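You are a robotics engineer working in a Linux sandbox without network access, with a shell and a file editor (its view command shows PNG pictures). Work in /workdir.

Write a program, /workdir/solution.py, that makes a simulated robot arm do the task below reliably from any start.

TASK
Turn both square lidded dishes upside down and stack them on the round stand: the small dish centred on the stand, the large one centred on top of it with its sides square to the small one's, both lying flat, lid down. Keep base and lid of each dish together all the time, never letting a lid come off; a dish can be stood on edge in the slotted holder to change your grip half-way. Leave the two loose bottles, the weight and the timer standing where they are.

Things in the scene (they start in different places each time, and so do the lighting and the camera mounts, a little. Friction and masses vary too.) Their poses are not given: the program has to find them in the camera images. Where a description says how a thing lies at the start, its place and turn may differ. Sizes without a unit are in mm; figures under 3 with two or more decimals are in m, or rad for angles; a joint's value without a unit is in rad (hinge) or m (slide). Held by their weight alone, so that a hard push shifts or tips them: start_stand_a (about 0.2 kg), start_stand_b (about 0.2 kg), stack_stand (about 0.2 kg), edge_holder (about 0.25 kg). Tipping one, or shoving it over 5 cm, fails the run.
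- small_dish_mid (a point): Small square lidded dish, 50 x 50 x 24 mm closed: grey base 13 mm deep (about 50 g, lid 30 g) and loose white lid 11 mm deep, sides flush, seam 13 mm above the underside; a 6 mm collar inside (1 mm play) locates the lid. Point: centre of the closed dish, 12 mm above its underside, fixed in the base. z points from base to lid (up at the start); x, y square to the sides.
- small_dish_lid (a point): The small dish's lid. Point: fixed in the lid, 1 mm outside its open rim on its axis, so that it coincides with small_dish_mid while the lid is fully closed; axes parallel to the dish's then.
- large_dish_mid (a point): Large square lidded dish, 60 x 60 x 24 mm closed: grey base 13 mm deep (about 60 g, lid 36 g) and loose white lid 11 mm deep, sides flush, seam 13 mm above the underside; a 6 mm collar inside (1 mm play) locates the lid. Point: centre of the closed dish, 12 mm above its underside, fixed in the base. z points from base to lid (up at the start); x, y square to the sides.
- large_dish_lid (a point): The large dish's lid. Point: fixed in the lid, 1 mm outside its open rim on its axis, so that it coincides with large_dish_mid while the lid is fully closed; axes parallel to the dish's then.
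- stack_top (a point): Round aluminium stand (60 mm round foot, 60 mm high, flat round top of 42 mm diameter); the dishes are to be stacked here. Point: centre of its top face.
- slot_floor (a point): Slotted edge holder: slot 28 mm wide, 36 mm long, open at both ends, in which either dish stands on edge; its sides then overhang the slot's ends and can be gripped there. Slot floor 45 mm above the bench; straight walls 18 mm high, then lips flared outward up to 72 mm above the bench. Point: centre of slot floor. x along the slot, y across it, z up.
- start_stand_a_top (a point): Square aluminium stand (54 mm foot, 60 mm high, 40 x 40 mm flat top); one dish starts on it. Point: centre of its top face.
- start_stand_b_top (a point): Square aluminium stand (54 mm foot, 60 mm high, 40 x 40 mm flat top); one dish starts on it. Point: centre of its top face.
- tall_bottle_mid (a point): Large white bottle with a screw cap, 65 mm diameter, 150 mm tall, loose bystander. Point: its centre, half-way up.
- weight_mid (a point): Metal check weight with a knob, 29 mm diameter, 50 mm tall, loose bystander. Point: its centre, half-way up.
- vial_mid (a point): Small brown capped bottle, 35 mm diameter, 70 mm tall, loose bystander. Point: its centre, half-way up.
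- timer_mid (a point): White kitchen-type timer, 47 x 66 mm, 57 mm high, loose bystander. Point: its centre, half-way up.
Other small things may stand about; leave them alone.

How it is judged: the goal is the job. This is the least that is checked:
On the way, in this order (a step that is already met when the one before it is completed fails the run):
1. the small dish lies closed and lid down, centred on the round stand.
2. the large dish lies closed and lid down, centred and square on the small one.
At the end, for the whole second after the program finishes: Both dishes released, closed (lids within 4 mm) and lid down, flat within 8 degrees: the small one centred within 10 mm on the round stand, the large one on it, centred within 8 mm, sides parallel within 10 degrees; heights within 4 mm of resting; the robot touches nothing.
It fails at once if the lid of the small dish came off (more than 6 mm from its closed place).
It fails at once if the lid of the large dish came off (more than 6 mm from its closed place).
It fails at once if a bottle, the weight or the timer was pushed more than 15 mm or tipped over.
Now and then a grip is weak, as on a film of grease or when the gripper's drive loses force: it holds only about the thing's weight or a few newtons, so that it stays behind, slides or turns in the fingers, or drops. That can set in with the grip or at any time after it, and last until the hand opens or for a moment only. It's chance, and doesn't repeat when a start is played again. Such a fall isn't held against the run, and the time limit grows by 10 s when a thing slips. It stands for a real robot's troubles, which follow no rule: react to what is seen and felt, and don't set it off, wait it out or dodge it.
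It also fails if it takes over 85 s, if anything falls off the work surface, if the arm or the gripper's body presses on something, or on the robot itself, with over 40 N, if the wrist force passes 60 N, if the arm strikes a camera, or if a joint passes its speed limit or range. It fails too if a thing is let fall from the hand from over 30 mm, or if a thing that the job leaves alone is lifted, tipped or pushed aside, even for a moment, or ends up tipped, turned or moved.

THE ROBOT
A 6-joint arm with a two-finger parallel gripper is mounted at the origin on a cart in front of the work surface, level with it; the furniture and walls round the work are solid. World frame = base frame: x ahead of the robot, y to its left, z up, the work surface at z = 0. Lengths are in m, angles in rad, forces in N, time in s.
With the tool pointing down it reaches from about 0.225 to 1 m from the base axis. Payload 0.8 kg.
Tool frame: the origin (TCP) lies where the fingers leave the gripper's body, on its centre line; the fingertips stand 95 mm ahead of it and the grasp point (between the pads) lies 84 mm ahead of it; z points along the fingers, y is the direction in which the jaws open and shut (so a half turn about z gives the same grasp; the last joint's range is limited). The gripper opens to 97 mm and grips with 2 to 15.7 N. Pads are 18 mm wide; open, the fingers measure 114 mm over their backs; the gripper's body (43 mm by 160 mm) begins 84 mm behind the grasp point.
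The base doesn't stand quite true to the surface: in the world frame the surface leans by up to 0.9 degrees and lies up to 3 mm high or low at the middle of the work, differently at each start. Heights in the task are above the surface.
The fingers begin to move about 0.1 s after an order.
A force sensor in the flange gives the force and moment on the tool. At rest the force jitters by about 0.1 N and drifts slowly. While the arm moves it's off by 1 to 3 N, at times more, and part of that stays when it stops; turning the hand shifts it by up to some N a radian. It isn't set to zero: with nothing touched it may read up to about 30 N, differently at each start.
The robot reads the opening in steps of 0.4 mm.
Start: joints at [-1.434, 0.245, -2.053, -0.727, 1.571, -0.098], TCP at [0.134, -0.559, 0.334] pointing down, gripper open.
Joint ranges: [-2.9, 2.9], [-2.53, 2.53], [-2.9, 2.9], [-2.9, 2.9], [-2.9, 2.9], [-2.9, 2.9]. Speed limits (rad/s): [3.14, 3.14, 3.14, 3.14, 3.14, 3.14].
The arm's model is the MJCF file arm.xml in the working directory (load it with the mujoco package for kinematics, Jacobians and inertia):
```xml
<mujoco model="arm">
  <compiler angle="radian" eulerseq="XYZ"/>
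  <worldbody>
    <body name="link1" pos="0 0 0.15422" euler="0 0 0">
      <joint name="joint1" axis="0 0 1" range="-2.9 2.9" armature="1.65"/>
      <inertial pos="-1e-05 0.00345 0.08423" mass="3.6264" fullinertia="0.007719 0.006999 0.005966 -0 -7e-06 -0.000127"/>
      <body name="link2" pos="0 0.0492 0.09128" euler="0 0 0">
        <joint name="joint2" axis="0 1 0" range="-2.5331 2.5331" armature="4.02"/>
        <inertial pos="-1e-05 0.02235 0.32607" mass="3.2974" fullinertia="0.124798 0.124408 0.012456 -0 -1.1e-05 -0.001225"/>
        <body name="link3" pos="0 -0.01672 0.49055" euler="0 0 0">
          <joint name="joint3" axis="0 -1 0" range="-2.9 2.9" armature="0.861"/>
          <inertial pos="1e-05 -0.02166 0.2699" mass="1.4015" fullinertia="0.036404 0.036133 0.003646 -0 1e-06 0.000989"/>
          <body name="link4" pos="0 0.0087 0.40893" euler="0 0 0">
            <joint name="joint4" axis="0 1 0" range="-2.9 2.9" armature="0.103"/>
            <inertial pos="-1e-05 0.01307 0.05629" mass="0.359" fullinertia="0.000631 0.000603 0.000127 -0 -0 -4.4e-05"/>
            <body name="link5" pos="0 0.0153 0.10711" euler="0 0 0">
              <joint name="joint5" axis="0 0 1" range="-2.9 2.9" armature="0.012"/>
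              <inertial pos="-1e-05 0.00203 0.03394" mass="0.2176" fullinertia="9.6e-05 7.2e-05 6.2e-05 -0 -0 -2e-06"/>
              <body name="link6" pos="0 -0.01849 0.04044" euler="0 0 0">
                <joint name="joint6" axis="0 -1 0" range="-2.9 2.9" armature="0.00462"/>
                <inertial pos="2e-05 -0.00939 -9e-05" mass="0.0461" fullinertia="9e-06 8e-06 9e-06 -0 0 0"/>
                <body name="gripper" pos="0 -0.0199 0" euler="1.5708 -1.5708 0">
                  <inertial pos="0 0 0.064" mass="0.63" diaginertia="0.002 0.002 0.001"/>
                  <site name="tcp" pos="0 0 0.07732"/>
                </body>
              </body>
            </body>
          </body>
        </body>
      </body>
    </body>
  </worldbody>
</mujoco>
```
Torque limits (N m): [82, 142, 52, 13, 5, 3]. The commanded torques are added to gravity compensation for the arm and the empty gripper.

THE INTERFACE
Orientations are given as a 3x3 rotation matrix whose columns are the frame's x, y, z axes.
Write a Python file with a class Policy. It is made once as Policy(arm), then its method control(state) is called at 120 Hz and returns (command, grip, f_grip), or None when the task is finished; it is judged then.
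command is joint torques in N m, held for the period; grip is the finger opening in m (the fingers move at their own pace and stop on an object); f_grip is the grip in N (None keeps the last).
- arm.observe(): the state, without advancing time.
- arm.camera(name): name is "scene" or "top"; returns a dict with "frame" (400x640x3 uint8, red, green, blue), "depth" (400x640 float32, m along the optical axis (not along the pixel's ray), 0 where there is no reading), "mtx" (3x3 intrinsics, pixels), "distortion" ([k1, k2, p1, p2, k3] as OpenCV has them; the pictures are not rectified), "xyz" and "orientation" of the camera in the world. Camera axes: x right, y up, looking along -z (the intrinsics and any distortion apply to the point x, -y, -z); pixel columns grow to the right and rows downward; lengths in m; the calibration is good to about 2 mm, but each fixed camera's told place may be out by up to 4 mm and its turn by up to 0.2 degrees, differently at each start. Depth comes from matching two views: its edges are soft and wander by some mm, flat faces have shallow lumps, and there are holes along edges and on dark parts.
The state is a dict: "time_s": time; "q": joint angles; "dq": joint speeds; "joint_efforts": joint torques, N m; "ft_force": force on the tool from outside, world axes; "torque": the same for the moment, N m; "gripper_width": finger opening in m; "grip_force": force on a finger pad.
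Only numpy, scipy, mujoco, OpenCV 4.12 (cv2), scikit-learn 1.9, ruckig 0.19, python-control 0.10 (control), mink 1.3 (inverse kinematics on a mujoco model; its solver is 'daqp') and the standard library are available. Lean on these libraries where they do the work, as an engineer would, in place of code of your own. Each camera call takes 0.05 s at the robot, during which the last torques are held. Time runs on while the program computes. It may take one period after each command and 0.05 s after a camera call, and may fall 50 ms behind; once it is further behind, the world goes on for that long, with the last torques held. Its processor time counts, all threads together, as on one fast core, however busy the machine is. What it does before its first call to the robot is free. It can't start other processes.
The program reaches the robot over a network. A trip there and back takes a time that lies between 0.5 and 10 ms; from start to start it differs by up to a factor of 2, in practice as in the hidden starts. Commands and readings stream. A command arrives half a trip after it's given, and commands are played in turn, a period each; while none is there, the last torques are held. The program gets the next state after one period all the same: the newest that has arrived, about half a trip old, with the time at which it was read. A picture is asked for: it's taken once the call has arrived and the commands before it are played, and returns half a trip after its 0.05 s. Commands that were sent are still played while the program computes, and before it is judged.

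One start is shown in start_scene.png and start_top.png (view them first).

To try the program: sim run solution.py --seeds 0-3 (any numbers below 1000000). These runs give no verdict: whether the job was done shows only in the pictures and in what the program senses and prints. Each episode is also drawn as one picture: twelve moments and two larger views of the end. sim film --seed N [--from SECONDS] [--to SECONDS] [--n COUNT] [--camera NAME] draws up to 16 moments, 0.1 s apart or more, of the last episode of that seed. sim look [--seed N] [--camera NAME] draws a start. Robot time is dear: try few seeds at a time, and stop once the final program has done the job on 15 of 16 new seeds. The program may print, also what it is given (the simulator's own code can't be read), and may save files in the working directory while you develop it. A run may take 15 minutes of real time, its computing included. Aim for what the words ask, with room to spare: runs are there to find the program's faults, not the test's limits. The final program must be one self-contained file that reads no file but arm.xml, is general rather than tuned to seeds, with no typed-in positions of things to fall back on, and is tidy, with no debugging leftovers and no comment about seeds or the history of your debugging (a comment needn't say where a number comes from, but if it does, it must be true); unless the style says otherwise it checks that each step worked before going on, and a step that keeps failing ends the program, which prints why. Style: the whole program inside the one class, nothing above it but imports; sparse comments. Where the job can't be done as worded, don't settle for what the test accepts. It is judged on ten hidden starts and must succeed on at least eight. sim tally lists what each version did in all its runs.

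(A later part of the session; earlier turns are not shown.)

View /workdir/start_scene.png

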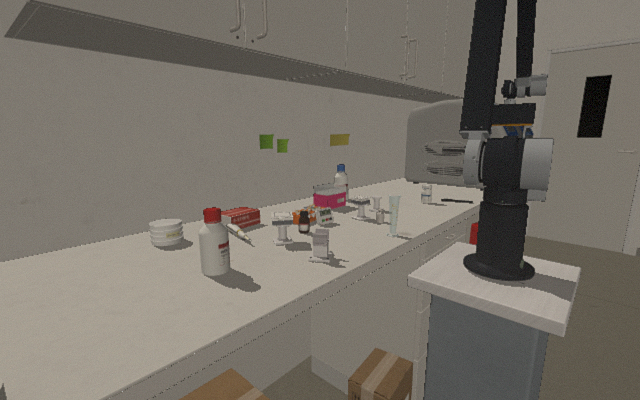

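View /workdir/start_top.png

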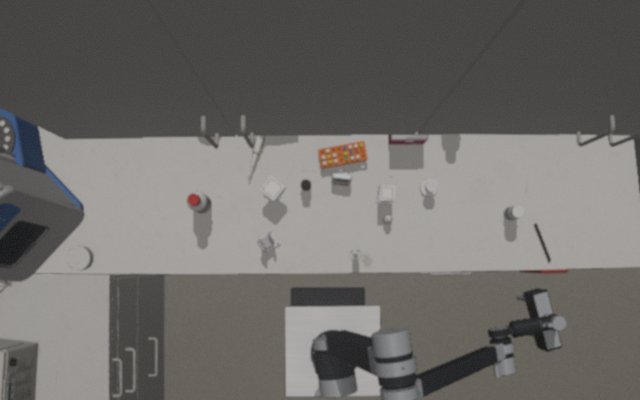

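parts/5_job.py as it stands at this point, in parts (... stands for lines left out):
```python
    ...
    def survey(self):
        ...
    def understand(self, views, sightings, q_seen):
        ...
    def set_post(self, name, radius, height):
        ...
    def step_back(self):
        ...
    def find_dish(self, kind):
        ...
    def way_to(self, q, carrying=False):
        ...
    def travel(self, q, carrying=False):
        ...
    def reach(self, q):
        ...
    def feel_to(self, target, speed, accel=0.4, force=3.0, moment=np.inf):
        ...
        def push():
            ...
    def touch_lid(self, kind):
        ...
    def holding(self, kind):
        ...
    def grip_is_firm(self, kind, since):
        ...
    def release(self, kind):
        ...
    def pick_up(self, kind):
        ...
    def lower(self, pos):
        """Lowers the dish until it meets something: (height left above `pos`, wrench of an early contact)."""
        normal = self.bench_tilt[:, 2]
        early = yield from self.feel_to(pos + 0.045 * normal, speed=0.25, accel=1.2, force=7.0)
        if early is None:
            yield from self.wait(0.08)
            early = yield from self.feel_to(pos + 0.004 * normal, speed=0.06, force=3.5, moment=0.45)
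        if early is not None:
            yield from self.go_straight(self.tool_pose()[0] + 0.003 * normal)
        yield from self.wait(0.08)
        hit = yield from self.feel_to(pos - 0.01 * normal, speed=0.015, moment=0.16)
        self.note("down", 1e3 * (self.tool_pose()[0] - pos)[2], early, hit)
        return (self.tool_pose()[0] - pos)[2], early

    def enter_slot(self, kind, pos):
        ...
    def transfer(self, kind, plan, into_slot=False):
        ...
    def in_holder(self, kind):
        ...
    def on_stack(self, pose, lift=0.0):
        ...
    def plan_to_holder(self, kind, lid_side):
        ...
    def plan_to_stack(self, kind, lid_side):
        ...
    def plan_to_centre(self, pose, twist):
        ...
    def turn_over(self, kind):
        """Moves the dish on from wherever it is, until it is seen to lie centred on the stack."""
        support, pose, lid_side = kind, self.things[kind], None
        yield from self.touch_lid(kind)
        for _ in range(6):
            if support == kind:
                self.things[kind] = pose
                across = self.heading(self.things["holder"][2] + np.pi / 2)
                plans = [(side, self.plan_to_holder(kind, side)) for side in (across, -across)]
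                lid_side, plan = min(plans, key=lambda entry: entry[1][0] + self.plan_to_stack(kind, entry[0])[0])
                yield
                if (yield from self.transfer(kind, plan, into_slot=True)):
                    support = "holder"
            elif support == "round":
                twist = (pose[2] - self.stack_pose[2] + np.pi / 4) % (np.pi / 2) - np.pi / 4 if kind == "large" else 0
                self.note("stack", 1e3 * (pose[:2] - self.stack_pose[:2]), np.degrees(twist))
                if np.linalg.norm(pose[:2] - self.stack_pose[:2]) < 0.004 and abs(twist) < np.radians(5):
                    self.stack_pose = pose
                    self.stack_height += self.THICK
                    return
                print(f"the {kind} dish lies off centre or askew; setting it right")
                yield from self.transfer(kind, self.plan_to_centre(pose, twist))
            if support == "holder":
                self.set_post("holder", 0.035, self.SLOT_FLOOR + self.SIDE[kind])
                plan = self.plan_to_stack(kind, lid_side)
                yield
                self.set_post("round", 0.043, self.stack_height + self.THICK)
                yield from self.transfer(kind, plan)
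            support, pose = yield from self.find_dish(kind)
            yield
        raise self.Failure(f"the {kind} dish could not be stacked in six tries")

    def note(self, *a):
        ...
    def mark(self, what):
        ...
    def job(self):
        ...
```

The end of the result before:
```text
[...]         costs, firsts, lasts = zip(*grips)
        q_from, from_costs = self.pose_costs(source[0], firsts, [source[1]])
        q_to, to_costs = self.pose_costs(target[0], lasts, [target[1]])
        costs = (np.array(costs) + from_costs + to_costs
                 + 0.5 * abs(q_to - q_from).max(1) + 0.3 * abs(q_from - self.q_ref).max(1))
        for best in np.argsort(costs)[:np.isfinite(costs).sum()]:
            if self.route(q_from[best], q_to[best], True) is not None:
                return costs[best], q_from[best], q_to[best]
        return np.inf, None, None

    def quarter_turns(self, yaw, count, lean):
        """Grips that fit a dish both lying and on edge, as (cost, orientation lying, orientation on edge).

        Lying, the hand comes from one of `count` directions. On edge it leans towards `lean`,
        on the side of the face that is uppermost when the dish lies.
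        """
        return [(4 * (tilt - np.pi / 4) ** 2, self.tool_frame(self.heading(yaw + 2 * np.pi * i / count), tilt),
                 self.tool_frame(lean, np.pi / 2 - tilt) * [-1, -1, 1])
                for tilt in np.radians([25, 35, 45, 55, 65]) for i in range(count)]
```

```bash
cd /workdir; ls fault.txt; cat parts/*.py dev_tail.py > dev.py; sim run dev.py --seeds 23 | grep -v drawn;  sim run dev.py --seeds 64-65
```

```bash
cd /workdir; cat parts/2_camera.py parts/3_fit.py
```

```text
seed 23: ran (55.98 s, 5.09 s of it while the program computed)
  peaks (forces smoothed over 0.04 s; joint_speed as a share of its limit): {'wrist_N': 3.08, 'joint_speed': 0.54}
  printed:
    11.8 lid 0.26
    15.4 weigh 1.32 15.56 None
    18.2 carried 15.7
    20.3 down 0.69 None [-1.2  -0.4   1.33  0.2  -0.02  0.05]
    23.3 weigh 1.29 15.7 None
    26.2 carried 15.7
    28.3 down -0.34 None [ 0.39 -0.14  2.56  0.23 -0.07  0.01]
    31.8 stack [1.15 0.27] 0.0
    34.0 lid -0.02
    37.8 weigh 1.16 15.68 None
    40.7 carried 15.68
    42.8 down -0.25 None [-1.55 -0.54  1.61  0.18 -0.05  0.07]
    45.9 weigh 1.11 15.7 None
    48.8 carried 15.7
    50.9 down -0.27 None [-0.38 -0.14  2.63  0.21 -0.02  0.02]
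    54.5 stack [1.02 0.07] 0.32
    both dishes are stacked after 54.5 s
    tag 0.3034
1 run
seed 64: ran (56.18 s, 4.87 s of it while the program computed)
  peaks (forces smoothed over 0.04 s; joint_speed as a share of its limit): {'wrist_N': 4.19, 'joint_speed': 0.54}
  printed:
    11.6 lid 0.45
    15.2 weigh 0.88 15.7 None
    18.0 carried 15.7
    20.2 down -0.65 None [-0.42  0.66  1.87 -0.23 -0.07 -0.01]
    23.4 weigh 1.16 15.7 None
    25.7 carried 15.69
    27.8 down -0.94 None [-0.55  0.31  1.5  -0.07  0.2  -0.04]
    31.5 stack [0.09 1.45] 0.0
    33.9 lid 0.76
    37.9 weigh 1.09 15.7 None
    40.4 carried 15.7
    42.5 down -0.69 None [ 0.29  1.15  1.24 -0.16 -0.06 -0.  ]
    45.5 weigh -0.13 7.22 None
    the grip on the large dish is weak; gripping again
    47.1 weigh 1.15 15.7 None
    49.4 carried 15.69
    51.6 down -1.76 None [-0.23  0.35  1.5  -0.07  0.27 -0.07]
    54.6 stack [-0.47  0.35] 0.06
    both dishes are stacked after 54.6 s
    tag 0.3675
seed 65: ran (56.57 s, 5.76 s of it while the program computed)
  peaks (forces smoothed over 0.04 s; joint_speed as a share of its limit): {'wrist_N': 4.65, 'joint_speed': 0.54}
  printed:
    12.9 lid 1.0
    16.5 weigh 0.9 15.69 None
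    19.3 carried 15.68
    21.6 down -0.09 None [-0.25  0.39  2.45 -0.24  0.21 -0.1 ]
    24.8 weigh 1.21 15.7 None
    27.5 carried 15.7
    29.6 down -1.0 None [-0.89  1.64  3.   -0.14  0.46 -0.12]
    33.6 stack [-0.4   0.45] 0.0
    35.9 lid -0.61
    39.6 weigh 1.25 15.68 None
    42.1 carried 15.68
    44.1 down -0.7 None [-0.96  0.81  1.69 -0.2   0.18 -0.09]
    47.3 weigh 1.38 15.7 None
    50.1 carried 15.7
    52.2 down -0.01 None [-0.79  0.17  2.94 -0.09  0.27 -0.11]
    55.0 stack [0.17 1.24] 0.23
    both dishes are stacked after 55.0 s
    tag 0.3350
seed 64 drawn, picture: /workdir/pics/film_73_64.png
seed 65 drawn, picture: /workdir/pics/film_73_65.png
2 run
ls: cannot access 'fault.txt': No such file or directory
```

```text
    # Cameras

    @staticmethod
    def project(view, points):
        local = (points - view["xyz"]) @ view["orientation"] * [1, -1, -1]
        x, y = local[..., 0] / local[..., 2], local[..., 1] / local[..., 2]
        k1, k2, p1, p2, k3 = view["distortion"]
        r2 = x * x + y * y
        radial = 1 + r2 * (k1 + r2 * (k2 + r2 * k3))
        bent = np.stack([x * radial + 2 * p1 * x * y + p2 * (r2 + 2 * x * x),
                         y * radial + 2 * p2 * x * y + p1 * (r2 + 2 * y * y)], -1)
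        return bent * view["mtx"].diagonal()[:2] + view["mtx"][:2, 2]

    def rays(self, view):
        """Each pixel's ray in the world, scaled to unit depth."""
        if view["name"] not in self.pixel_rays:
            rows, cols = np.indices(view["depth"].shape, dtype=np.float32)
            flat = cv2.undistortPoints(np.dstack([cols, rows]).reshape(-1, 1, 2), view["mtx"], view["distortion"])
            flat = flat.reshape(*rows.shape, 2)
            self.pixel_rays[view["name"]] = np.dstack([flat[..., 0], -flat[..., 1], -np.ones_like(rows)])
        return self.pixel_rays[view["name"]] @ view["orientation"].T

    def cloud(self, view):
        return view["xyz"] + self.rays(view) * view["depth"][..., None]

    @staticmethod
    def shifted(view, change):
        return dict(view, xyz=view["xyz"] + change[:3],
                    orientation=Rotation.from_rotvec(change[3:]).as_matrix() @ view["orientation"])

    def casing_outline(self, view, q):
        """Points a pixel apart on the outline of the gripper's black casing, and its outward normals."""
        pos, rot = self.tool_pose(q)
        half = self.CASING_HALF
        centre = pos + rot[:, 2] * (self.CASING_FRONT - half[2] - self.REACH)
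        eye = (view["xyz"] - centre) @ rot
        points, normals = [], []
        for face, side, end in itertools.product((0, 1), (-1, 1), (-1, 1)):
            for other in (1 - face, 2):
                crease = end * eye[other] > half[other]
                if side * eye[face] < half[face] or (face == 1 if other == 2 else crease):
                    continue
                # The finger carriages blur the ends of the front edge; the grey back has a black rim.
                ends = np.outer([-1, 1], np.minimum(half - 0.006, 0.04 if (other, end) == (2, 1) else 1))
                ends[:, face], ends[:, other] = side * half[face], end * half[other]
                ends[:, face] -= side * 0.002 * (crease and end < 0)
                ends = centre + ends @ rot.T
                first, last, middle = self.project(view, np.vstack([ends, ends.mean(0) - 0.01 * end * rot[:, other]]))
                normal = (last - first)[::-1] * [1, -1]
                count = int(np.linalg.norm(normal))
                normal *= np.sign(normal @ (first - middle)) / np.linalg.norm(normal)
                points.append(np.linspace(*ends, count))
                normals.append(np.tile(normal, (count, 1)))
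        return np.vstack(points), np.vstack(normals)

    @staticmethod
    def dark_edges(view, start, normals, reach):
        """Where black gives way to something lighter along each normal, and whether it does."""
        light = (view["frame"].mean(2) / 255) ** 2.2

        def sample(origin, steps):
            line = origin[:, None] + steps[:, None] * normals[:, None]
            return ndimage.map_coordinates(light, [line[..., 1], line[..., 0]], order=1)

        steps = np.arange(-reach, reach, 0.25)
        profile = sample(start, steps)
        black = profile < 2 * profile.min(1, keepdims=True) + 0.01
        leaving = black[:, :-1] & ~black[:, 1:]
        rough = start + (steps[leaving.argmax(1), None] + 1) * normals
        profile = sample(rough, np.linspace(-2.375, 2.375, 20))
        inside, outside = profile[:, :1], profile[:, -2:].mean(1, keepdims=True)
        share = np.clip((profile - inside) / np.maximum(outside - inside, 1e-3), 0, 1)
        clear = (inside < 0.08) & (outside > inside + 0.06)
        return rough + (2.5 - 0.25 * share.sum(1, keepdims=True)) * normals, leaving.any(1) & clear[:, 0]

    def calibrate(self, sightings):
        """The change to a camera's told pose that shows the casing where the joints put it."""
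        told = sightings[0][0]
        spread = np.r_[[0.002] * 3, [0.002] * 3, 0.1]
        guess = np.zeros(7)
        for reach in (7, 3.5):
            found = []
            for view, q in sightings:
                view = self.shifted(view, guess[:6])
                points, normals = self.casing_outline(view, q)
                edges, good = self.dark_edges(view, self.project(view, points), normals, reach)
                found.append(np.c_[points, normals, edges][good])
            found = np.vstack(found)

            def misfit(x):
                gap = found[:, 5:] - self.project(self.shifted(told, x[:6]), found[:, :3])
                gap = (gap * found[:, 3:5]).sum(1) - x[6]
                return np.r_[gap / (1 + (gap / 0.5) ** 2) ** 0.25, 0.8 * x / spread]

            fit = least_squares(misfit, guess, x_scale=spread)
            guess = fit.x
        if np.count_nonzero(abs(fit.fun[:-7]) < 0.6) < 50:
            raise self.Failure(f"the {told['name']} camera did not find the gripper")
        return guess[:6]

    # Finding things by drawing their shapes and comparing with the pictures

    @staticmethod
    def block(length, width, low, high, y_low=0.0, y_high=0.0):
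        """A prism as its lower and upper rings of corners."""
        ring = np.array([[1, 1], [-1, 1], [-1, -1], [1, -1]]) * [length / 2, width / 2]
        return np.array([np.c_[ring + [0, y], [z] * 4] for y, z in ((y_low, low), (y_high, high))])

    @staticmethod
    def drum(diameter, low, high):
        angle = np.arange(12) * np.pi / 6
        ring = 0.51 * diameter * np.c_[np.cos(angle), np.sin(angle)]
        return np.array([np.c_[ring, [z] * 12] for z in (low, high)])

    def shape(self, kind, lying_on=None):
        """Prisms in drawing order; those of no height are bevels, grooves and screw heads.

        A dish comes with its start stand, unless the height that it lies on is given.
        """
        foot, top = 0.006, self.STAND + self.THICK
        if lying_on is not None:
            levels = lying_on + np.array([0, 0.5, 1]) * self.THICK
            return [self.block(self.SIDE[kind], self.SIDE[kind], *levels[i:i + 2]) for i in (0, 1)]
        if kind == "round":
            return [self.drum(0.060, 0, foot), self.drum(0.058, foot, foot), self.drum(0.024, foot, 0.055),
                    self.drum(0.042, 0.055, self.STAND), self.drum(0.041, self.STAND, self.STAND)]
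        if kind == "jar":
            return [self.drum(0.043, 0, 0.03), self.drum(0.043, 0.03, 0.06), self.drum(0.040, 0.06, top)]
        if kind == "holder":
            screws = [self.block(0.006, 0.006, foot, foot) + [x, y, 0]
                      for x in (-0.0215, 0.0215) for y in (-0.0235, 0.0235)]
            walls = [self.block(0.036, 0.004, low, high, s * 0.016, s * flare) for s in (-1, 1)
                     for low, high, flare in ((self.SLOT_FLOOR, 0.063, 0.016), (0.063, self.SLOT_LIP, 0.0205))]
            return [self.block(0.054, 0.062, 0, foot), self.block(0.051, 0.059, foot, foot), *screws,
                    self.block(0.035, 0.030, foot, self.SLOT_FLOOR), *walls]
        side = self.SIDE[kind]
        grooves = [self.block(side - inset, side - inset, top, top) for inset in (0.003, 0.012, 0.016)]
        return [self.block(0.054, 0.054, 0, foot), self.block(0.051, 0.051, foot, foot),
                self.drum(0.024, foot, self.STAND), self.block(side, side, self.STAND, top - 0.011),
                self.block(side, side, top - 0.011, top), *grooves]

    def bench_height(self, pos):
        return pos[..., :2] @ self.plane[:2] + self.plane[2]

    def on_bench(self, xy, height=0.0):
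        return np.r_[xy[:2], self.bench_height(xy)] + height * self.bench_tilt[:, 2]

    def fit_plane(self, points, zone):
        points = points[zone & (abs(points[..., 2]) < 0.03)][::3]
        design = np.c_[points[:, :2], np.ones(len(points))]
        keep = np.ones(len(points), bool)
        for _ in range(5):
            plane = np.linalg.lstsq(design[keep], points[keep, 2], rcond=None)[0]
            gap = abs(points[:, 2] - design @ plane)
            keep = gap < 3.5 * np.median(gap)
        return plane

    def height_map(self, view):
        """Heights above the bench as this camera sees it, with the holes filled."""
        points = self.cloud(view)
        nearest = ndimage.distance_transform_edt(np.isnan(view["depth"]), return_distances=False, return_indices=True)
        floor = view["xyz"] - self.rays(view) * view["xyz"][2] / self.rays(view)[..., 2:]
        zone = (floor[..., 0] > 0.2) & (np.linalg.norm(floor[..., :2], axis=2) < 0.85)
        plane = self.fit_plane(points, zone & (floor[..., 0] > 0.3))
        heights = (points[..., 2] - points[..., :2] @ plane[:2] - plane[2])[tuple(nearest)]
        return cv2.GaussianBlur(heights, None, 1.0), zone

    def mesh(self, kind, lying_on):
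        """A shape's corners, each prism's slice of them, and its faces as rows of corner numbers."""
        solids = self.shape(kind, lying_on)
        prisms, faces, first = [], [], 0
        for solid in solids:
            count = solid.shape[1]
            low = first + np.arange(count)
            sides = np.c_[low, np.roll(low, -1), np.roll(low, -1) + count, low + count]
            flat = solid[0, 0, 2] == solid[1, 0, 2]
            faces.append([low + count] if flat else [*sides, low + count])
            prisms.append(slice(first, first + 2 * count))
            first += 2 * count
        return np.vstack([solid.reshape(-1, 3) for solid in solids]), prisms, faces

    def draw(self, view, corner, size, mesh, pose):
        """The share that each face or shadow has in each pixel of a window, the bench's two first.

        A pose is x, y, turn, the light's two slopes and, under a dish, the extra turn of the stand's foot.
        """
        local, prisms, faces = mesh
        turns = pose[2] + sum(pose[5:]) * (np.arange(len(local)) < prisms[1].stop)
        spun = (local[:, 0] + 1j * local[:, 1]) * np.exp(1j * turns)
        floors = np.array([0, local[prisms[1].start, 2], self.SLOT_FLOOR])[:, None, None]
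        upright = np.c_[spun.real, spun.imag, local[:, 2]]
        fallen = upright + (local[:, 2:] - floors) * [*pose[3:5], -1]
        world = np.concatenate([upright[None], fallen]) @ self.bench_tilt.T + self.on_bench(pose)
        zoom = 5 if size <= 38 else 3
        outline, *shadows = np.int32(((self.project(view, world) - corner + 0.5) * zoom - 0.5) * 16)
        canvas = np.zeros((size * zoom, size * zoom), np.uint8)
        labels = itertools.count(1)

        def shade(face, casters, points):
            shadow = np.zeros_like(canvas)
            for prism in casters:
                cv2.fillConvexPoly(shadow, cv2.convexHull(points[prism]), 1, shift=4)
            canvas[(canvas == face) & (shadow > 0)] = next(labels)

        shade(0, prisms, shadows[0])
        for index, prism in enumerate(prisms):
            for face in faces[index]:
                if cv2.contourArea(outline[face], oriented=True) < 0:
                    label = next(labels)
                    cv2.fillConvexPoly(canvas, outline[face], label, shift=4)
            for floor, points in zip(floors[1:], shadows[1:]):
                if index == 1 and floor == floors[1] or local[prism.stop - 1, 2] == floor == self.SLOT_FLOOR:
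                    shade(label, prisms[index + 1:], points)
        cell, count = np.arange(size * zoom) // zoom, next(labels)
        tally = np.bincount(((cell[:, None] * size + cell) * count + canvas).ravel(), minlength=size * size * count)
        return tally.reshape(size, size, -1).astype(np.float32) / zoom ** 2

    def window(self, view, point, size):
        corner = np.round(self.project(view, point) - size / 2).astype(int)
        corner = np.clip(corner, 0, np.array(view["depth"].shape[::-1]) - size)
        return corner, size, np.s_[corner[1]:corner[1] + size, corner[0]:corner[0] + size]

    def descend(self, misfit, start, rounds):
        """Least squares with coarse differences, since a drawing changes in small jumps."""
        steps = self.POSE_STEP[:len(start)]

        def slope(x):
            here = misfit(x)
            return np.array([(misfit(x + change) - here) / change.sum() for change in np.diag(steps)]).T

        fit = least_squares(lambda x: misfit(start + x), 0 * start, lambda x: slope(start + x),
                            x_scale=3 * steps, max_nfev=rounds, ftol=2e-3)
        return start + fit.x, np.mean(fit.fun ** 2)

    def backdrop(self, view, corner, image, mesh, place):
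        """What lies behind a thing, guessed from its surroundings."""
        unlit = (place - view["xyz"][:2]) / view["xyz"][2]
        shares = [self.draw(view, corner, len(image), mesh, np.r_[place, turn, unlit])
                  for turn in np.arange(6) * np.pi / 6]
        hole = cv2.dilate(np.uint8(np.any([share[..., :2].sum(2) < 0.7 for share in shares], 0)), np.ones((3, 3)))
        return np.dstack([cv2.inpaint(100 * image[..., c], hole, 3, cv2.INPAINT_NS) / 100 for c in range(3)])

    def colour_misfit(self, view, kind, place, lying_on=None, plain=False):
        """What is left of the picture round a place when a shape's faces take their best colours.

        Mostly fine detail is compared, so that other things' shadows count mainly along their edges.
        A plain backdrop is less exact, but lets different shapes be compared.
        """
        mesh = self.mesh(kind, lying_on)
        middle = self.on_bench(place, 0.042 if lying_on is None else lying_on + self.THICK / 2)
        distance = (view["xyz"] - middle) @ view["orientation"][:, 2]
        radius = (0.053 if kind == "large" else 0.047) * view["mtx"][0, 0] / distance
        if view["name"] == "top":
            blur, noise, leak, in_front = 0.95, 0.012, 0.35, 0.12
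        else:
            blur, noise, leak, in_front, radius = 0.6, 0.04, 0.25, 0.07, radius * 1.2
        corner, size, crop = self.window(view, middle, 2 * int(radius) + 6)
        hidden = cv2.dilate(np.uint8(view["depth"][crop] < distance - in_front), np.ones((7, 7))) > 0
        near = (np.hypot(*(np.indices((size, size)) - size / 2)) < radius) & ~hidden

        def detail(image):
            return (image - (1 - leak) * cv2.GaussianBlur(image, (7, 7), 2.0))[near].astype(float)

        image = np.float32(view["frame"][crop] / 255) ** 2.2
        image = (image - image.mean((0, 1))) / np.percentile(image, 80)
        seen = detail(image) / noise
        behind = np.zeros((size, size, 0)) if plain else self.backdrop(view, corner, image, mesh, place)

        def misfit(x):
            if kind == "holder" and self.heading(x[2] + np.pi / 2) @ (view["xyz"] - middle) < 0:
                x = np.r_[x[:2], x[2] + np.pi, x[3:]]  # the far wall is drawn first
            share = cv2.GaussianBlur(self.draw(view, corner, size, mesh, x), (5, 5), blur)
            share = detail(np.dstack([share, behind * (share[..., :1] + share[..., 1:2])]))
            weight = np.ones((len(seen), 1))
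            for _ in range(2):
                weighted = (share * weight).T
                colours = np.linalg.solve(weighted @ share + 0.01 * np.eye(len(weighted)), weighted @ seen)
                gap = seen - share @ colours
                power = (gap ** 2).mean(1, keepdims=True) + 1e-9
                weight = (1 + power) ** -0.5
            stray = max(np.linalg.norm(x[:2] - place) - 0.007, 0) / 0.0003
            return np.r_[(gap * np.sqrt(np.log1p(power) / power)).ravel(), stray]
        return misfit

    def joint_misfit(self, views, kind, place, lying_on=None):
        top, scene = (self.colour_misfit(view, kind, place, lying_on) for view in views)
        return lambda x: np.r_[top(x), 0.6 * scene(x)]

    def blob(self, view, heights, row, col):
        """The place, height and width of the raised patch round a pixel, and its pixels."""
        window = np.zeros(heights.shape, bool)
        window[max(row - 22, 0):row + 23, max(col - 22, 0):col + 23] = True
        labels = ndimage.label(window & (heights > 0.6 * heights[row, col]))[0]
        mask = labels == labels[row, col]
        top = np.percentile(heights[mask], 90)
        ray = self.pixel_rays[view["name"]][mask].mean(0) @ view["orientation"].T
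        depth = (top - view["xyz"][2]) / ray[2]
        return (view["xyz"] + ray * depth)[:2], top, mask.sum() ** 0.5 * depth / view["mtx"][0, 0], mask

    def pale_blobs(self, view, heights, zone, tint):
        """Pale things on the bench, as their places, their blobs' looks and the blobs' spread in x and y."""
        peaks = zone & (heights == cv2.dilate(heights, np.ones((15, 15)))) & (heights > 0.025) & (heights < 0.11)
        rays, places, looks, spreads = self.rays(view), [], [], []
        for row, col in np.argwhere(peaks):
            place, top, width, mask = self.blob(view, heights, row, col)
            pale = np.median(tint[mask]) > 0.5 and np.ptp(tint[mask], axis=1).mean() < 0.25
            if pale and mask.sum() > 20 and all(np.linalg.norm(place - other) > 0.025 for other in places):
                patch = tint[self.window(view, self.on_bench(place, 0.05), 18)[2]]
                places.append(place)
                looks.append((top, width, min(np.ptp(patch[..., 0] - patch[..., 1]), 0.2)))
                spreads.append(np.cov(rays[mask][:, :2].T))
        return np.array(places), np.array(looks), spreads

    def find_light(self, view, heights, zone, tint):
        """How far a shadow falls, in x and y, per unit of height."""
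        peak = cv2.dilate(heights, np.ones((7, 7)))
        tops = zone & (heights > np.maximum(0.04, 0.8 * peak)) & (peak < 0.17)
        rays, rise = self.rays(view)[tops][::3], heights[tops][::3, None]
        points = view["xyz"] + rays * (rise - view["xyz"][2]) / rays[:, 2:]
        darkness = np.clip((0.96 - tint.mean(2)) / 0.04, -1, 1) * (heights < 0.02)

        def score(slope):
            cols, rows = self.project(view, points + rise * [*slope, -1]).T
            return ndimage.map_coordinates(darkness, [rows, cols], order=0).sum()
        return np.array(max(itertools.product(np.arange(-1.5, 1.51, 0.1), repeat=2), key=score))

    def rough_pose(self, misfit, kind, place, light):
        span, count, tries = {"round": (0, 1, 1), "jar": (0, 1, 1), "holder": (np.pi, 12, 4)}.get(kind, (np.pi / 2, 6, 3))
        starts = [np.r_[place, turn, light] for turn in np.arange(count) * span / count]
        starts.sort(key=lambda x: np.sum(misfit(x) ** 2))
        return min((self.descend(misfit, x, 7) for x in starts[:tries]), key=lambda fit: fit[1])

    def fine_pose(self, misfit, pose, place):
        def scan(centre, axes, step, count):
            starts = np.tile(centre, ((2 * count + 1) ** 2, 1))
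            starts[:, axes] += step * np.array(list(itertools.product(range(-count, count + 1), repeat=2)))
            return sorted(starts, key=lambda x: np.sum(misfit(x) ** 2))

        starts = [pose] + scan(np.r_[place, pose[2:]], [0, 1], 0.003, 3)[:2]
        pose = min((self.descend(misfit, start, 7) for start in starts), key=lambda fit: fit[1])[0]
        pose = scan(scan(pose, [3, 4], 0.12, 2)[0], [0, 1], 0.0015, 2)[0]
        pose = self.descend(misfit, pose, 7)[0]
        simplex = np.vstack([pose, pose + 2 * np.diag(self.POSE_STEP[:len(pose)])])
        fit = minimize(lambda x: np.mean(misfit(x) ** 2), pose, method="Nelder-Mead",
                       options={"initial_simplex": simplex, "maxfev": 110})
        return fit.x, fit.fun

    def find_things(self, views, heights, zone):
        """Poses of the two dishes, the round stand and the holder."""
        top = views[0]
        tint = top["frame"] / np.median(top["frame"][zone & (abs(heights) < 0.01)], axis=0)
        places, looks, spreads = self.pale_blobs(top, heights, zone, tint)
        if len(places) < len(self.LOOKS):
            raise self.Failure("too few things are seen on the bench")
        light = self.find_light(top, heights, zone, tint)
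        kinds = list(self.LOOKS)
        unlike = np.array([(((looks - look) / self.LOOKS_SPREAD) ** 2).sum(1) for look in self.LOOKS.values()])
        cost, poses = np.full(unlike.shape, 100.0), {}
        for row, col in np.argwhere(unlike < unlike.min(1, keepdims=True) + 12):
            misfit = self.colour_misfit(top, kinds[row], places[col], plain=True)
            poses[row, col], left = self.rough_pose(misfit, kinds[row], places[col], light)
            cost[row, col] = left + 0.1 * unlike[row, col]
            if kinds[row] == "small":  # a white jar makes much the same blob
                misfit = self.colour_misfit(top, "jar", places[col], plain=True)
                cost[row, col] += 4 * np.log(left / self.rough_pose(misfit, "jar", places[col], light)[1])
        things = {}
        for row, col in zip(*linear_sum_assignment(cost)):
            kind, place = kinds[row], places[col]
            if cost[row, col] > 5:
                raise self.Failure(f"nothing on the bench looks like the '{kind}' shape")
            misfit = self.joint_misfit(views, kind, place)
            pose = np.r_[poses[row, col], 0] if kind in self.SIDE else poses[row, col]
            if kind != "holder":
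                things[kind] = self.fine_pose(misfit, pose, place)[0]
                continue
            # The holder is nearly square, so both ways round are tried. Its blob is wider across the slot.
            ranked = []
            for turn in (0, np.pi / 2):
                fitted, left = self.fine_pose(misfit, np.r_[pose[:2], pose[2] + turn, light], place)
                along, across = (self.heading(fitted[2] + angle)[:2] for angle in (0, np.pi / 2))
                oblong = across @ spreads[col] @ across / (along @ spreads[col] @ along)
                ranked.append((left / oblong ** 0.1, fitted))
            things[kind] = min(ranked, key=lambda entry: entry[0])[1]
        return things
```

View /workdir/pics/film_73_65.png

```bash
cd /workdir; sim tally | tail -3; cat pl.py
```

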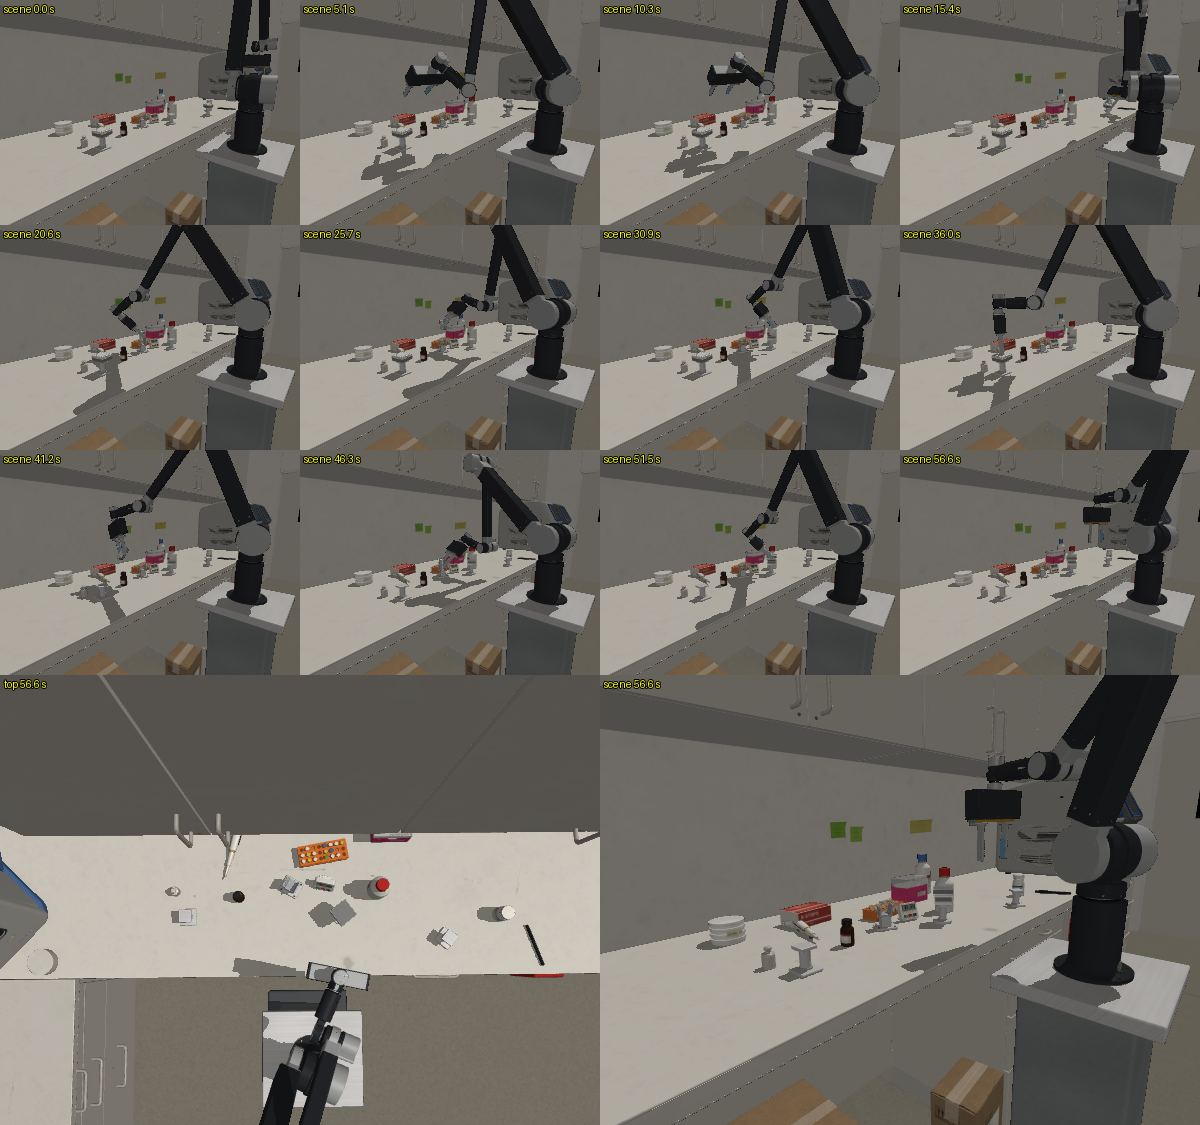

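```text
version 9, dev.py: 4 runs, on seeds 60-63; peak wrist force 31 N, highest fall 101 mm, largest shift of a thing to be left alone 2 mm
version 10, dev.py: 3 runs, on seeds 23,64-65; peak wrist force 5 N, highest fall 0 mm, largest shift of a thing to be left alone 0 mm
The program as it stands hasn't run.
from lib import *
import sys
fig,a=plt.subplots(4,len(sys.argv[1:])//3,figsize=(22,13),squeeze=False)
for j in range(len(sys.argv[1:])//3):
    tag,t0,t1=sys.argv[1+3*j:4+3*j];d=pickle.load(open('data/r_%s.pkl'%tag,'rb'));L=[l for l in d['L'] if float(t0)<l[0]['time_s']<float(t1)];t=[l[0]['time_s'] for l in L]
    g=lambda q:(fk(q)[0]+.084*fk(q)[1][:,2])*1e3
    F=np.array([l[0]['ft_force'] for l in L]);a[0,j].plot(t,F-F[:20].mean(0));T=np.array([l[0]["torque"] for l in L]);a[0,j].plot(t,(T-T[:20].mean(0))*10,"--");a[1,j].plot(t,[g(l[0]['q'])[2] for l in L]);a[1,j].plot(t,[g(l[1])[2] for l in L])
    a[2,j].plot(t,[l[0]['gripper_width']*1e3 for l in L]);a[2,j].plot(t,[l[2]*1e3 for l in L]);a[3,j].plot(t,[l[0]['grip_force'] for l in L])
for x in a.ravel():x.grid()
plt.tight_layout();plt.savefig('a.png',dpi=80)
```

```bash
cd /workdir; python - <<'E'
import re
p='parts/5_job.py';s=open(p).read()
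s=s.replace('''                self.note("stack", 1e3 * (pose[:2] - self.stack_pose[:2]), np.degrees(twist))
                if np.linalg.norm(pose[:2] - self.stack_pose[:2]) < 0.004 and abs(twist) < np.radians(5):
''','''                offset = np.linalg.norm(pose[:2] - self.stack_pose[:2])
                print(f"the {kind} dish lies {1e3 * offset:.1f} mm off centre, {np.degrees(abs(twist)):.1f} deg askew")
                if offset < 0.004 and abs(twist) < np.radians(5):
''')
s=s.replace('''                print(f"the {kind} dish lies off centre or askew; setting it right")
''','')
s=s.replace('''        hit = yield from self.feel_to(pos - 0.01 * normal, speed=0.015, moment=0.16)
        self.note("down", 1e3 * (self.tool_pose()[0] - pos)[2], early, hit)
''','''        yield from self.feel_to(pos - 0.01 * normal, speed=0.015, moment=0.16)
        self.note("down", 1e3 * (self.tool_pose()[0] - pos)[2], early)
''')
s=s.replace('''twist = (pose[2] - self.stack_pose[2] + np.pi / 4) % (np.pi / 2) - np.pi / 4 if kind == "large" else 0
''','''twist = (pose[2] - self.stack_pose[2] + np.pi / 4) % (np.pi / 2) - np.pi / 4
                twist = twist if kind == "large" else 0.0
''')
open(p,'w').write(s)
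p='parts/3_fit.py';s=open(p).read()
s=s.replace('''        span, count, tries = {"round": (0, 1, 1), "jar": (0, 1, 1), "holder": (np.pi, 12, 4)}.get(kind, (np.pi / 2, 6, 3))
        starts = [np.r_[place, turn, light] for turn in np.arange(count) * span / count]
''','''        count, tries = {"small": (6, 3), "large": (6, 3), "holder": (12, 4)}.get(kind, (1, 1))
        starts = [np.r_[place, turn, light] for turn in np.arange(count) * np.pi / 12]
''')
open(p,'w').write(s)
E
cat > build.py <<'E'
import glob,re
s=''.join(open(f).read() for f in sorted(glob.glob('parts/*.py')))
s=re.sub(r'    def (note|mark)\(.*\n        pass\n\n','',s)
s=re.sub(r'(?m)^ *self\.(note|mark)\(.*\n','',s)
open('solution.py','w').write(s)
E
python build.py; grep -n "note\|mark\|dbg\|seed" solution.py; awk 'length>120{print FILENAME":"FNR": "length}' solution.py; python -m pyflakes solution.py 2>&1 | head; wc -l solution.py
python - <<'E'
import re,ast
s=open('/workdir/solution.py').read();t=ast.parse(s)
names=[n.name for n in ast.walk(t) if isinstance(n,ast.FunctionDef)]+re.findall(r'\b[A-Z_]{2,}\b',s)+[a.asname or a.name for n in t.body if isinstance(n,(ast.Import,ast.ImportFrom)) for a in n.names]+re.findall(r'self\.(\w+)',s)
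print([n for n in set(names) if len(re.findall(r'\b'+n+r'\b',s))<2])
for f in ast.walk(t):
    if isinstance(f,ast.FunctionDef):
        st={n.id for n in ast.walk(f) if isinstance(n,ast.Name) and isinstance(n.ctx,ast.Store)}|{a.arg for a in f.args.args}
        ld={n.id for n in ast.walk(f) if isinstance(n,ast.Name) and isinstance(n.ctx,ast.Load)}
        if st-ld-{'_'}:print(f.name,st-ld-{'_'})
E
sed -n '/def pick_up/,/def transfer/p' solution.py
```

```text
993 solution.py
['__init__', 'ZYZ', 'control', 'INPAINT_NS']
fit_plane {'self'}
    def pick_up(self, kind):
        """Grips the dish and checks, within the depth of its collar, that all of it comes along."""
        pos, rot = self.tool_pose(self.q_ref)
        lever = np.cross(rot[:, 2] * (self.REACH + self.model.site_pos[0, 2]), -self.UP)
        for _ in range(6):
            self.opening = self.SIDE[kind] - 0.012
            yield from self.wait(0.18)
            empty = np.mean(self.wrenches[-15:], 0)
            yield from self.wait(0.2)
            if not self.holding(kind):
                break
            gripped = len(self.grip_forces) - 1
            yield from self.go_straight(pos + 0.004 * self.UP, speed=0.05, accel=0.5,
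                                        until=lambda: not self.grip_is_firm(kind, gripped))
            # After a small step down, a dish that slides in the fingers no longer hangs on them.
            step = self.tool_pose(self.q_ref)[0] - 0.0015 * self.UP
            resting = yield from self.feel_to(step, speed=0.015, force=4.0, moment=0.35)
            yield from self.wait(0.12)
            weight = (np.mean(self.wrenches[-10:], 0) - empty)[3:] @ lever / (lever @ lever)
            if self.grip_is_firm(kind, gripped) and weight > 0.3 * self.WEIGHT[kind]:
                return True
            print(f"the grip on the {kind} dish is weak; gripping again")
            if resting is None:
                yield from self.feel_to(pos, speed=0.015, moment=0.2)
            yield from self.release(kind)
            yield from self.go_straight(pos)
        yield from self.release(kind)
        return False

    def lower(self, pos):
        """Lowers the dish until it meets something: (height left above `pos`, wrench of an early contact)."""
        normal = self.bench_tilt[:, 2]
        early = yield from self.feel_to(pos + 0.045 * normal, speed=0.25, accel=1.2, force=7.0)
        if early is None:
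            yield from self.wait(0.08)
            early = yield from self.feel_to(pos + 0.004 * normal, speed=0.06, force=3.5, moment=0.45)
        if early is not None:
            yield from self.go_straight(self.tool_pose()[0] + 0.003 * normal)
        yield from self.wait(0.08)
        yield from self.feel_to(pos - 0.01 * normal, speed=0.015, moment=0.16)
        return (self.tool_pose()[0] - pos)[2], early

    def enter_slot(self, kind, pos):
        """Lowers the dish into the holder, giving way to the lips; returns whether it got in."""
        across = self.heading(self.things["holder"][2] + np.pi / 2)
        shift = 0.0
        for blind_shift in (0.006, -0.006, 0.011, -0.011):
            gap, push = yield from self.lower(pos + shift * across)
            if not self.holding(kind):
                break
            if gap < 0.015:
                self.things["holder"][:2] += shift * across[:2]
                return True
            print(f"the {kind} dish met the holder's lip; trying beside it")
            sideways = 0 if push is None else push[:3] @ across
            shift = shift + 0.0035 * np.sign(sideways) if abs(sideways) > 1.0 else blind_shift
            clear = max(0.048, gap + 0.015) * self.bench_tilt[:, 2]
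            yield from self.go_straight(self.tool_pose()[0] + clear - gap * self.bench_tilt[:, 2], **self.GENTLY)
            yield from self.go_straight(pos + shift * across + clear, **self.GENTLY)
        return False

    def transfer(self, kind, plan, into_slot=False):
```

```bash
cd /workdir; sed -i 's/^    def fit_plane(self, points, zone):/    @staticmethod\n    def fit_plane(points, zone):/' parts/3_fit.py; python build.py; sim run solution.py --seeds 100-103; sim tally | tail -2
```

```text
seed 100: ran (57.44 s, 5.01 s of it while the program computed)
  peaks (forces smoothed over 0.04 s; joint_speed as a share of its limit): {'wrist_N': 4.58, 'joint_speed': 0.54}
  printed:
    the small dish lies 2.0 mm off centre, 0.0 deg askew
    the grip on the large dish is weak; gripping again
    the large dish lies 1.5 mm off centre, 0.3 deg askew
    both dishes are stacked after 56.1 s
seed 101: ran (58.78 s, 5.51 s of it while the program computed)
  peaks (forces smoothed over 0.04 s; joint_speed as a share of its limit): {'wrist_N': 9.26, 'joint_speed': 0.54}
  printed:
    the small dish lies 1.1 mm off centre, 0.0 deg askew
    the large dish lies 0.8 mm off centre, 0.7 deg askew
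    both dishes are stacked after 57.5 s
seed 102: ran (55.11 s, 5.08 s of it while the program computed)
  peaks (forces smoothed over 0.04 s; joint_speed as a share of its limit): {'wrist_N': 5.4, 'joint_speed': 0.54}
  printed:
    the small dish lies 1.5 mm off centre, 0.0 deg askew
    the large dish lies 0.4 mm off centre, 0.7 deg askew
    both dishes are stacked after 53.8 s
seed 103: ran (55.77 s, 5.13 s of it while the program computed)
  peaks (forces smoothed over 0.04 s; joint_speed as a share of its limit): {'wrist_N': 6.21, 'joint_speed': 0.54}
  printed:
    the small dish lies 0.5 mm off centre, 0.0 deg askew
    the large dish lies 0.8 mm off centre, 0.6 deg askew
    both dishes are stacked after 54.5 s
seed 100 drawn, picture: /workdir/pics/film_77_100.png
seed 101 drawn, picture: /workdir/pics/film_77_101.png
seed 102 drawn, picture: /workdir/pics/film_77_102.png
seed 103 drawn, picture: /workdir/pics/film_77_103.png
4 run
version 10, dev.py: 3 runs, on seeds 23,64-65; peak wrist force 5 N, highest fall 0 mm, largest shift of a thing to be left alone 0 mm
version 11, solution.py as it stands: 4 runs, on seeds 100-103; peak wrist force 9 N, highest fall 0 mm, largest shift of a thing to be left alone 0 mm
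```

```bash
cd /workdir; sim run solution.py --seeds 104-109; sim tally | tail -1
```

```text
seed 104: ran (54.53 s, 4.86 s of it while the program computed)
  peaks (forces smoothed over 0.04 s; joint_speed as a share of its limit): {'wrist_N': 3.91, 'joint_speed': 0.54}
  printed:
    the small dish lies 1.1 mm off centre, 0.0 deg askew
    the large dish lies 0.4 mm off centre, 1.2 deg askew
    both dishes are stacked after 53.2 s
seed 105: ran (58.84 s, 5.25 s of it while the program computed)
  peaks (forces smoothed over 0.04 s; joint_speed as a share of its limit): {'wrist_N': 3.95, 'joint_speed': 0.54}
  printed:
    the small dish lies 0.7 mm off centre, 0.0 deg askew
    the grip on the large dish is weak; gripping again
    the large dish lies 1.2 mm off centre, 0.4 deg askew
    both dishes are stacked after 57.5 s
seed 106: ran (53.13 s, 4.96 s of it while the program computed)
  peaks (forces smoothed over 0.04 s; joint_speed as a share of its limit): {'wrist_N': 4.4, 'joint_speed': 0.54}
  printed:
    the small dish lies 1.5 mm off centre, 0.0 deg askew
    the large dish lies 1.6 mm off centre, 0.1 deg askew
    both dishes are stacked after 51.8 s
seed 107: ran (53.78 s, 5.45 s of it while the program computed)
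  peaks (forces smoothed over 0.04 s; joint_speed as a share of its limit): {'wrist_N': 3.93, 'joint_speed': 0.54}
  printed:
    the small dish lies 0.7 mm off centre, 0.0 deg askew
    the large dish lies 1.2 mm off centre, 0.4 deg askew
    both dishes are stacked after 52.5 s
seed 108: ran (54.78 s, 5.24 s of it while the program computed)
  peaks (forces smoothed over 0.04 s; joint_speed as a share of its limit): {'wrist_N': 3.41, 'joint_speed': 0.54}
  printed:
    the small dish lies 0.5 mm off centre, 0.0 deg askew
    the large dish lies 0.4 mm off centre, 1.7 deg askew
    both dishes are stacked after 53.5 s
seed 109: ran (54.37 s, 4.92 s of it while the program computed)
  peaks (forces smoothed over 0.04 s; joint_speed as a share of its limit): {'wrist_N': 7.45, 'joint_speed': 0.54}
  printed:
    the small dish lies 0.8 mm off centre, 0.0 deg askew
    the large dish lies 0.5 mm off centre, 0.6 deg askew
    both dishes are stacked after 53.1 s
seed 104 drawn, picture: /workdir/pics/film_83_104.png
seed 105 drawn, picture: /workdir/pics/film_83_105.png
seed 106 drawn, picture: /workdir/pics/film_83_106.png
seed 107 drawn, picture: /workdir/pics/film_83_107.png
seed 108 drawn, picture: /workdir/pics/film_83_108.png
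seed 109 drawn, picture: /workdir/pics/film_83_109.png
6 run
version 11, solution.py as it stands: 10 runs, on seeds 100-109; peak wrist force 9 N, highest fall 0 mm, largest shift of a thing to be left alone 0 mm
```

```bash
cd /workdir; sim run solution.py --seeds 110-115; sim tally | tail -1
```

```text
seed 110: ran (65.85 s, 5.59 s of it while the program computed)
  peaks (forces smoothed over 0.04 s; joint_speed as a share of its limit): {'wrist_N': 2.9, 'joint_speed': 0.54}
  printed:
    the small dish lies 8.0 mm off centre, 0.0 deg askew
    the small dish lies 1.8 mm off centre, 0.0 deg askew
    the large dish lies 0.9 mm off centre, 0.7 deg askew
    both dishes are stacked after 64.5 s
seed 111: ran (53.83 s, 5.18 s of it while the program computed)
  peaks (forces smoothed over 0.04 s; joint_speed as a share of its limit): {'wrist_N': 3.6, 'joint_speed': 0.54}
  printed:
    the small dish lies 1.3 mm off centre, 0.0 deg askew
    the large dish lies 1.2 mm off centre, 0.1 deg askew
    both dishes are stacked after 52.5 s
seed 112: ran (55.8 s, 5.38 s of it while the program computed)
  peaks (forces smoothed over 0.04 s; joint_speed as a share of its limit): {'wrist_N': 4.0, 'joint_speed': 0.54}
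  printed:
    the small dish lies 0.9 mm off centre, 0.0 deg askew
    the large dish lies 0.4 mm off centre, 0.5 deg askew
    both dishes are stacked after 54.5 s
seed 113: ran (54.23 s, 4.84 s of it while the program computed)
  peaks (forces smoothed over 0.04 s; joint_speed as a share of its limit): {'wrist_N': 3.24, 'joint_speed': 0.54}
  printed:
    the small dish lies 0.2 mm off centre, 0.0 deg askew
    the large dish lies 0.7 mm off centre, 0.1 deg askew
    both dishes are stacked after 52.9 s
seed 114: ran (56.87 s, 4.93 s of it while the program computed)
  peaks (forces smoothed over 0.04 s; joint_speed as a share of its limit): {'wrist_N': 4.29, 'joint_speed': 0.54}
  printed:
    the grip on the small dish is weak; gripping again
    the small dish lies 1.0 mm off centre, 0.0 deg askew
    the large dish lies 1.1 mm off centre, 0.7 deg askew
    both dishes are stacked after 55.6 s
seed 115: ran (55.43 s, 5.78 s of it while the program computed)
  peaks (forces smoothed over 0.04 s; joint_speed as a share of its limit): {'wrist_N': 4.11, 'joint_speed': 0.54}
  printed:
    the small dish lies 1.3 mm off centre, 0.0 deg askew
    the large dish lies 1.2 mm off centre, 0.7 deg askew
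    both dishes are stacked after 54.1 s
seed 110 drawn, picture: /workdir/pics/film_89_110.png
seed 111 drawn, picture: /workdir/pics/film_89_111.png
seed 112 drawn, picture: /workdir/pics/film_89_112.png
seed 113 drawn, picture: /workdir/pics/film_89_113.png
seed 114 drawn, picture: /workdir/pics/film_89_114.png
seed 115 drawn, picture: /workdir/pics/film_89_115.png
6 run
version 11, solution.py as it stands: 16 runs, on seeds 100-115; peak wrist force 9 N, highest fall 0 mm, largest shift of a thing to be left alone 0 mm
```

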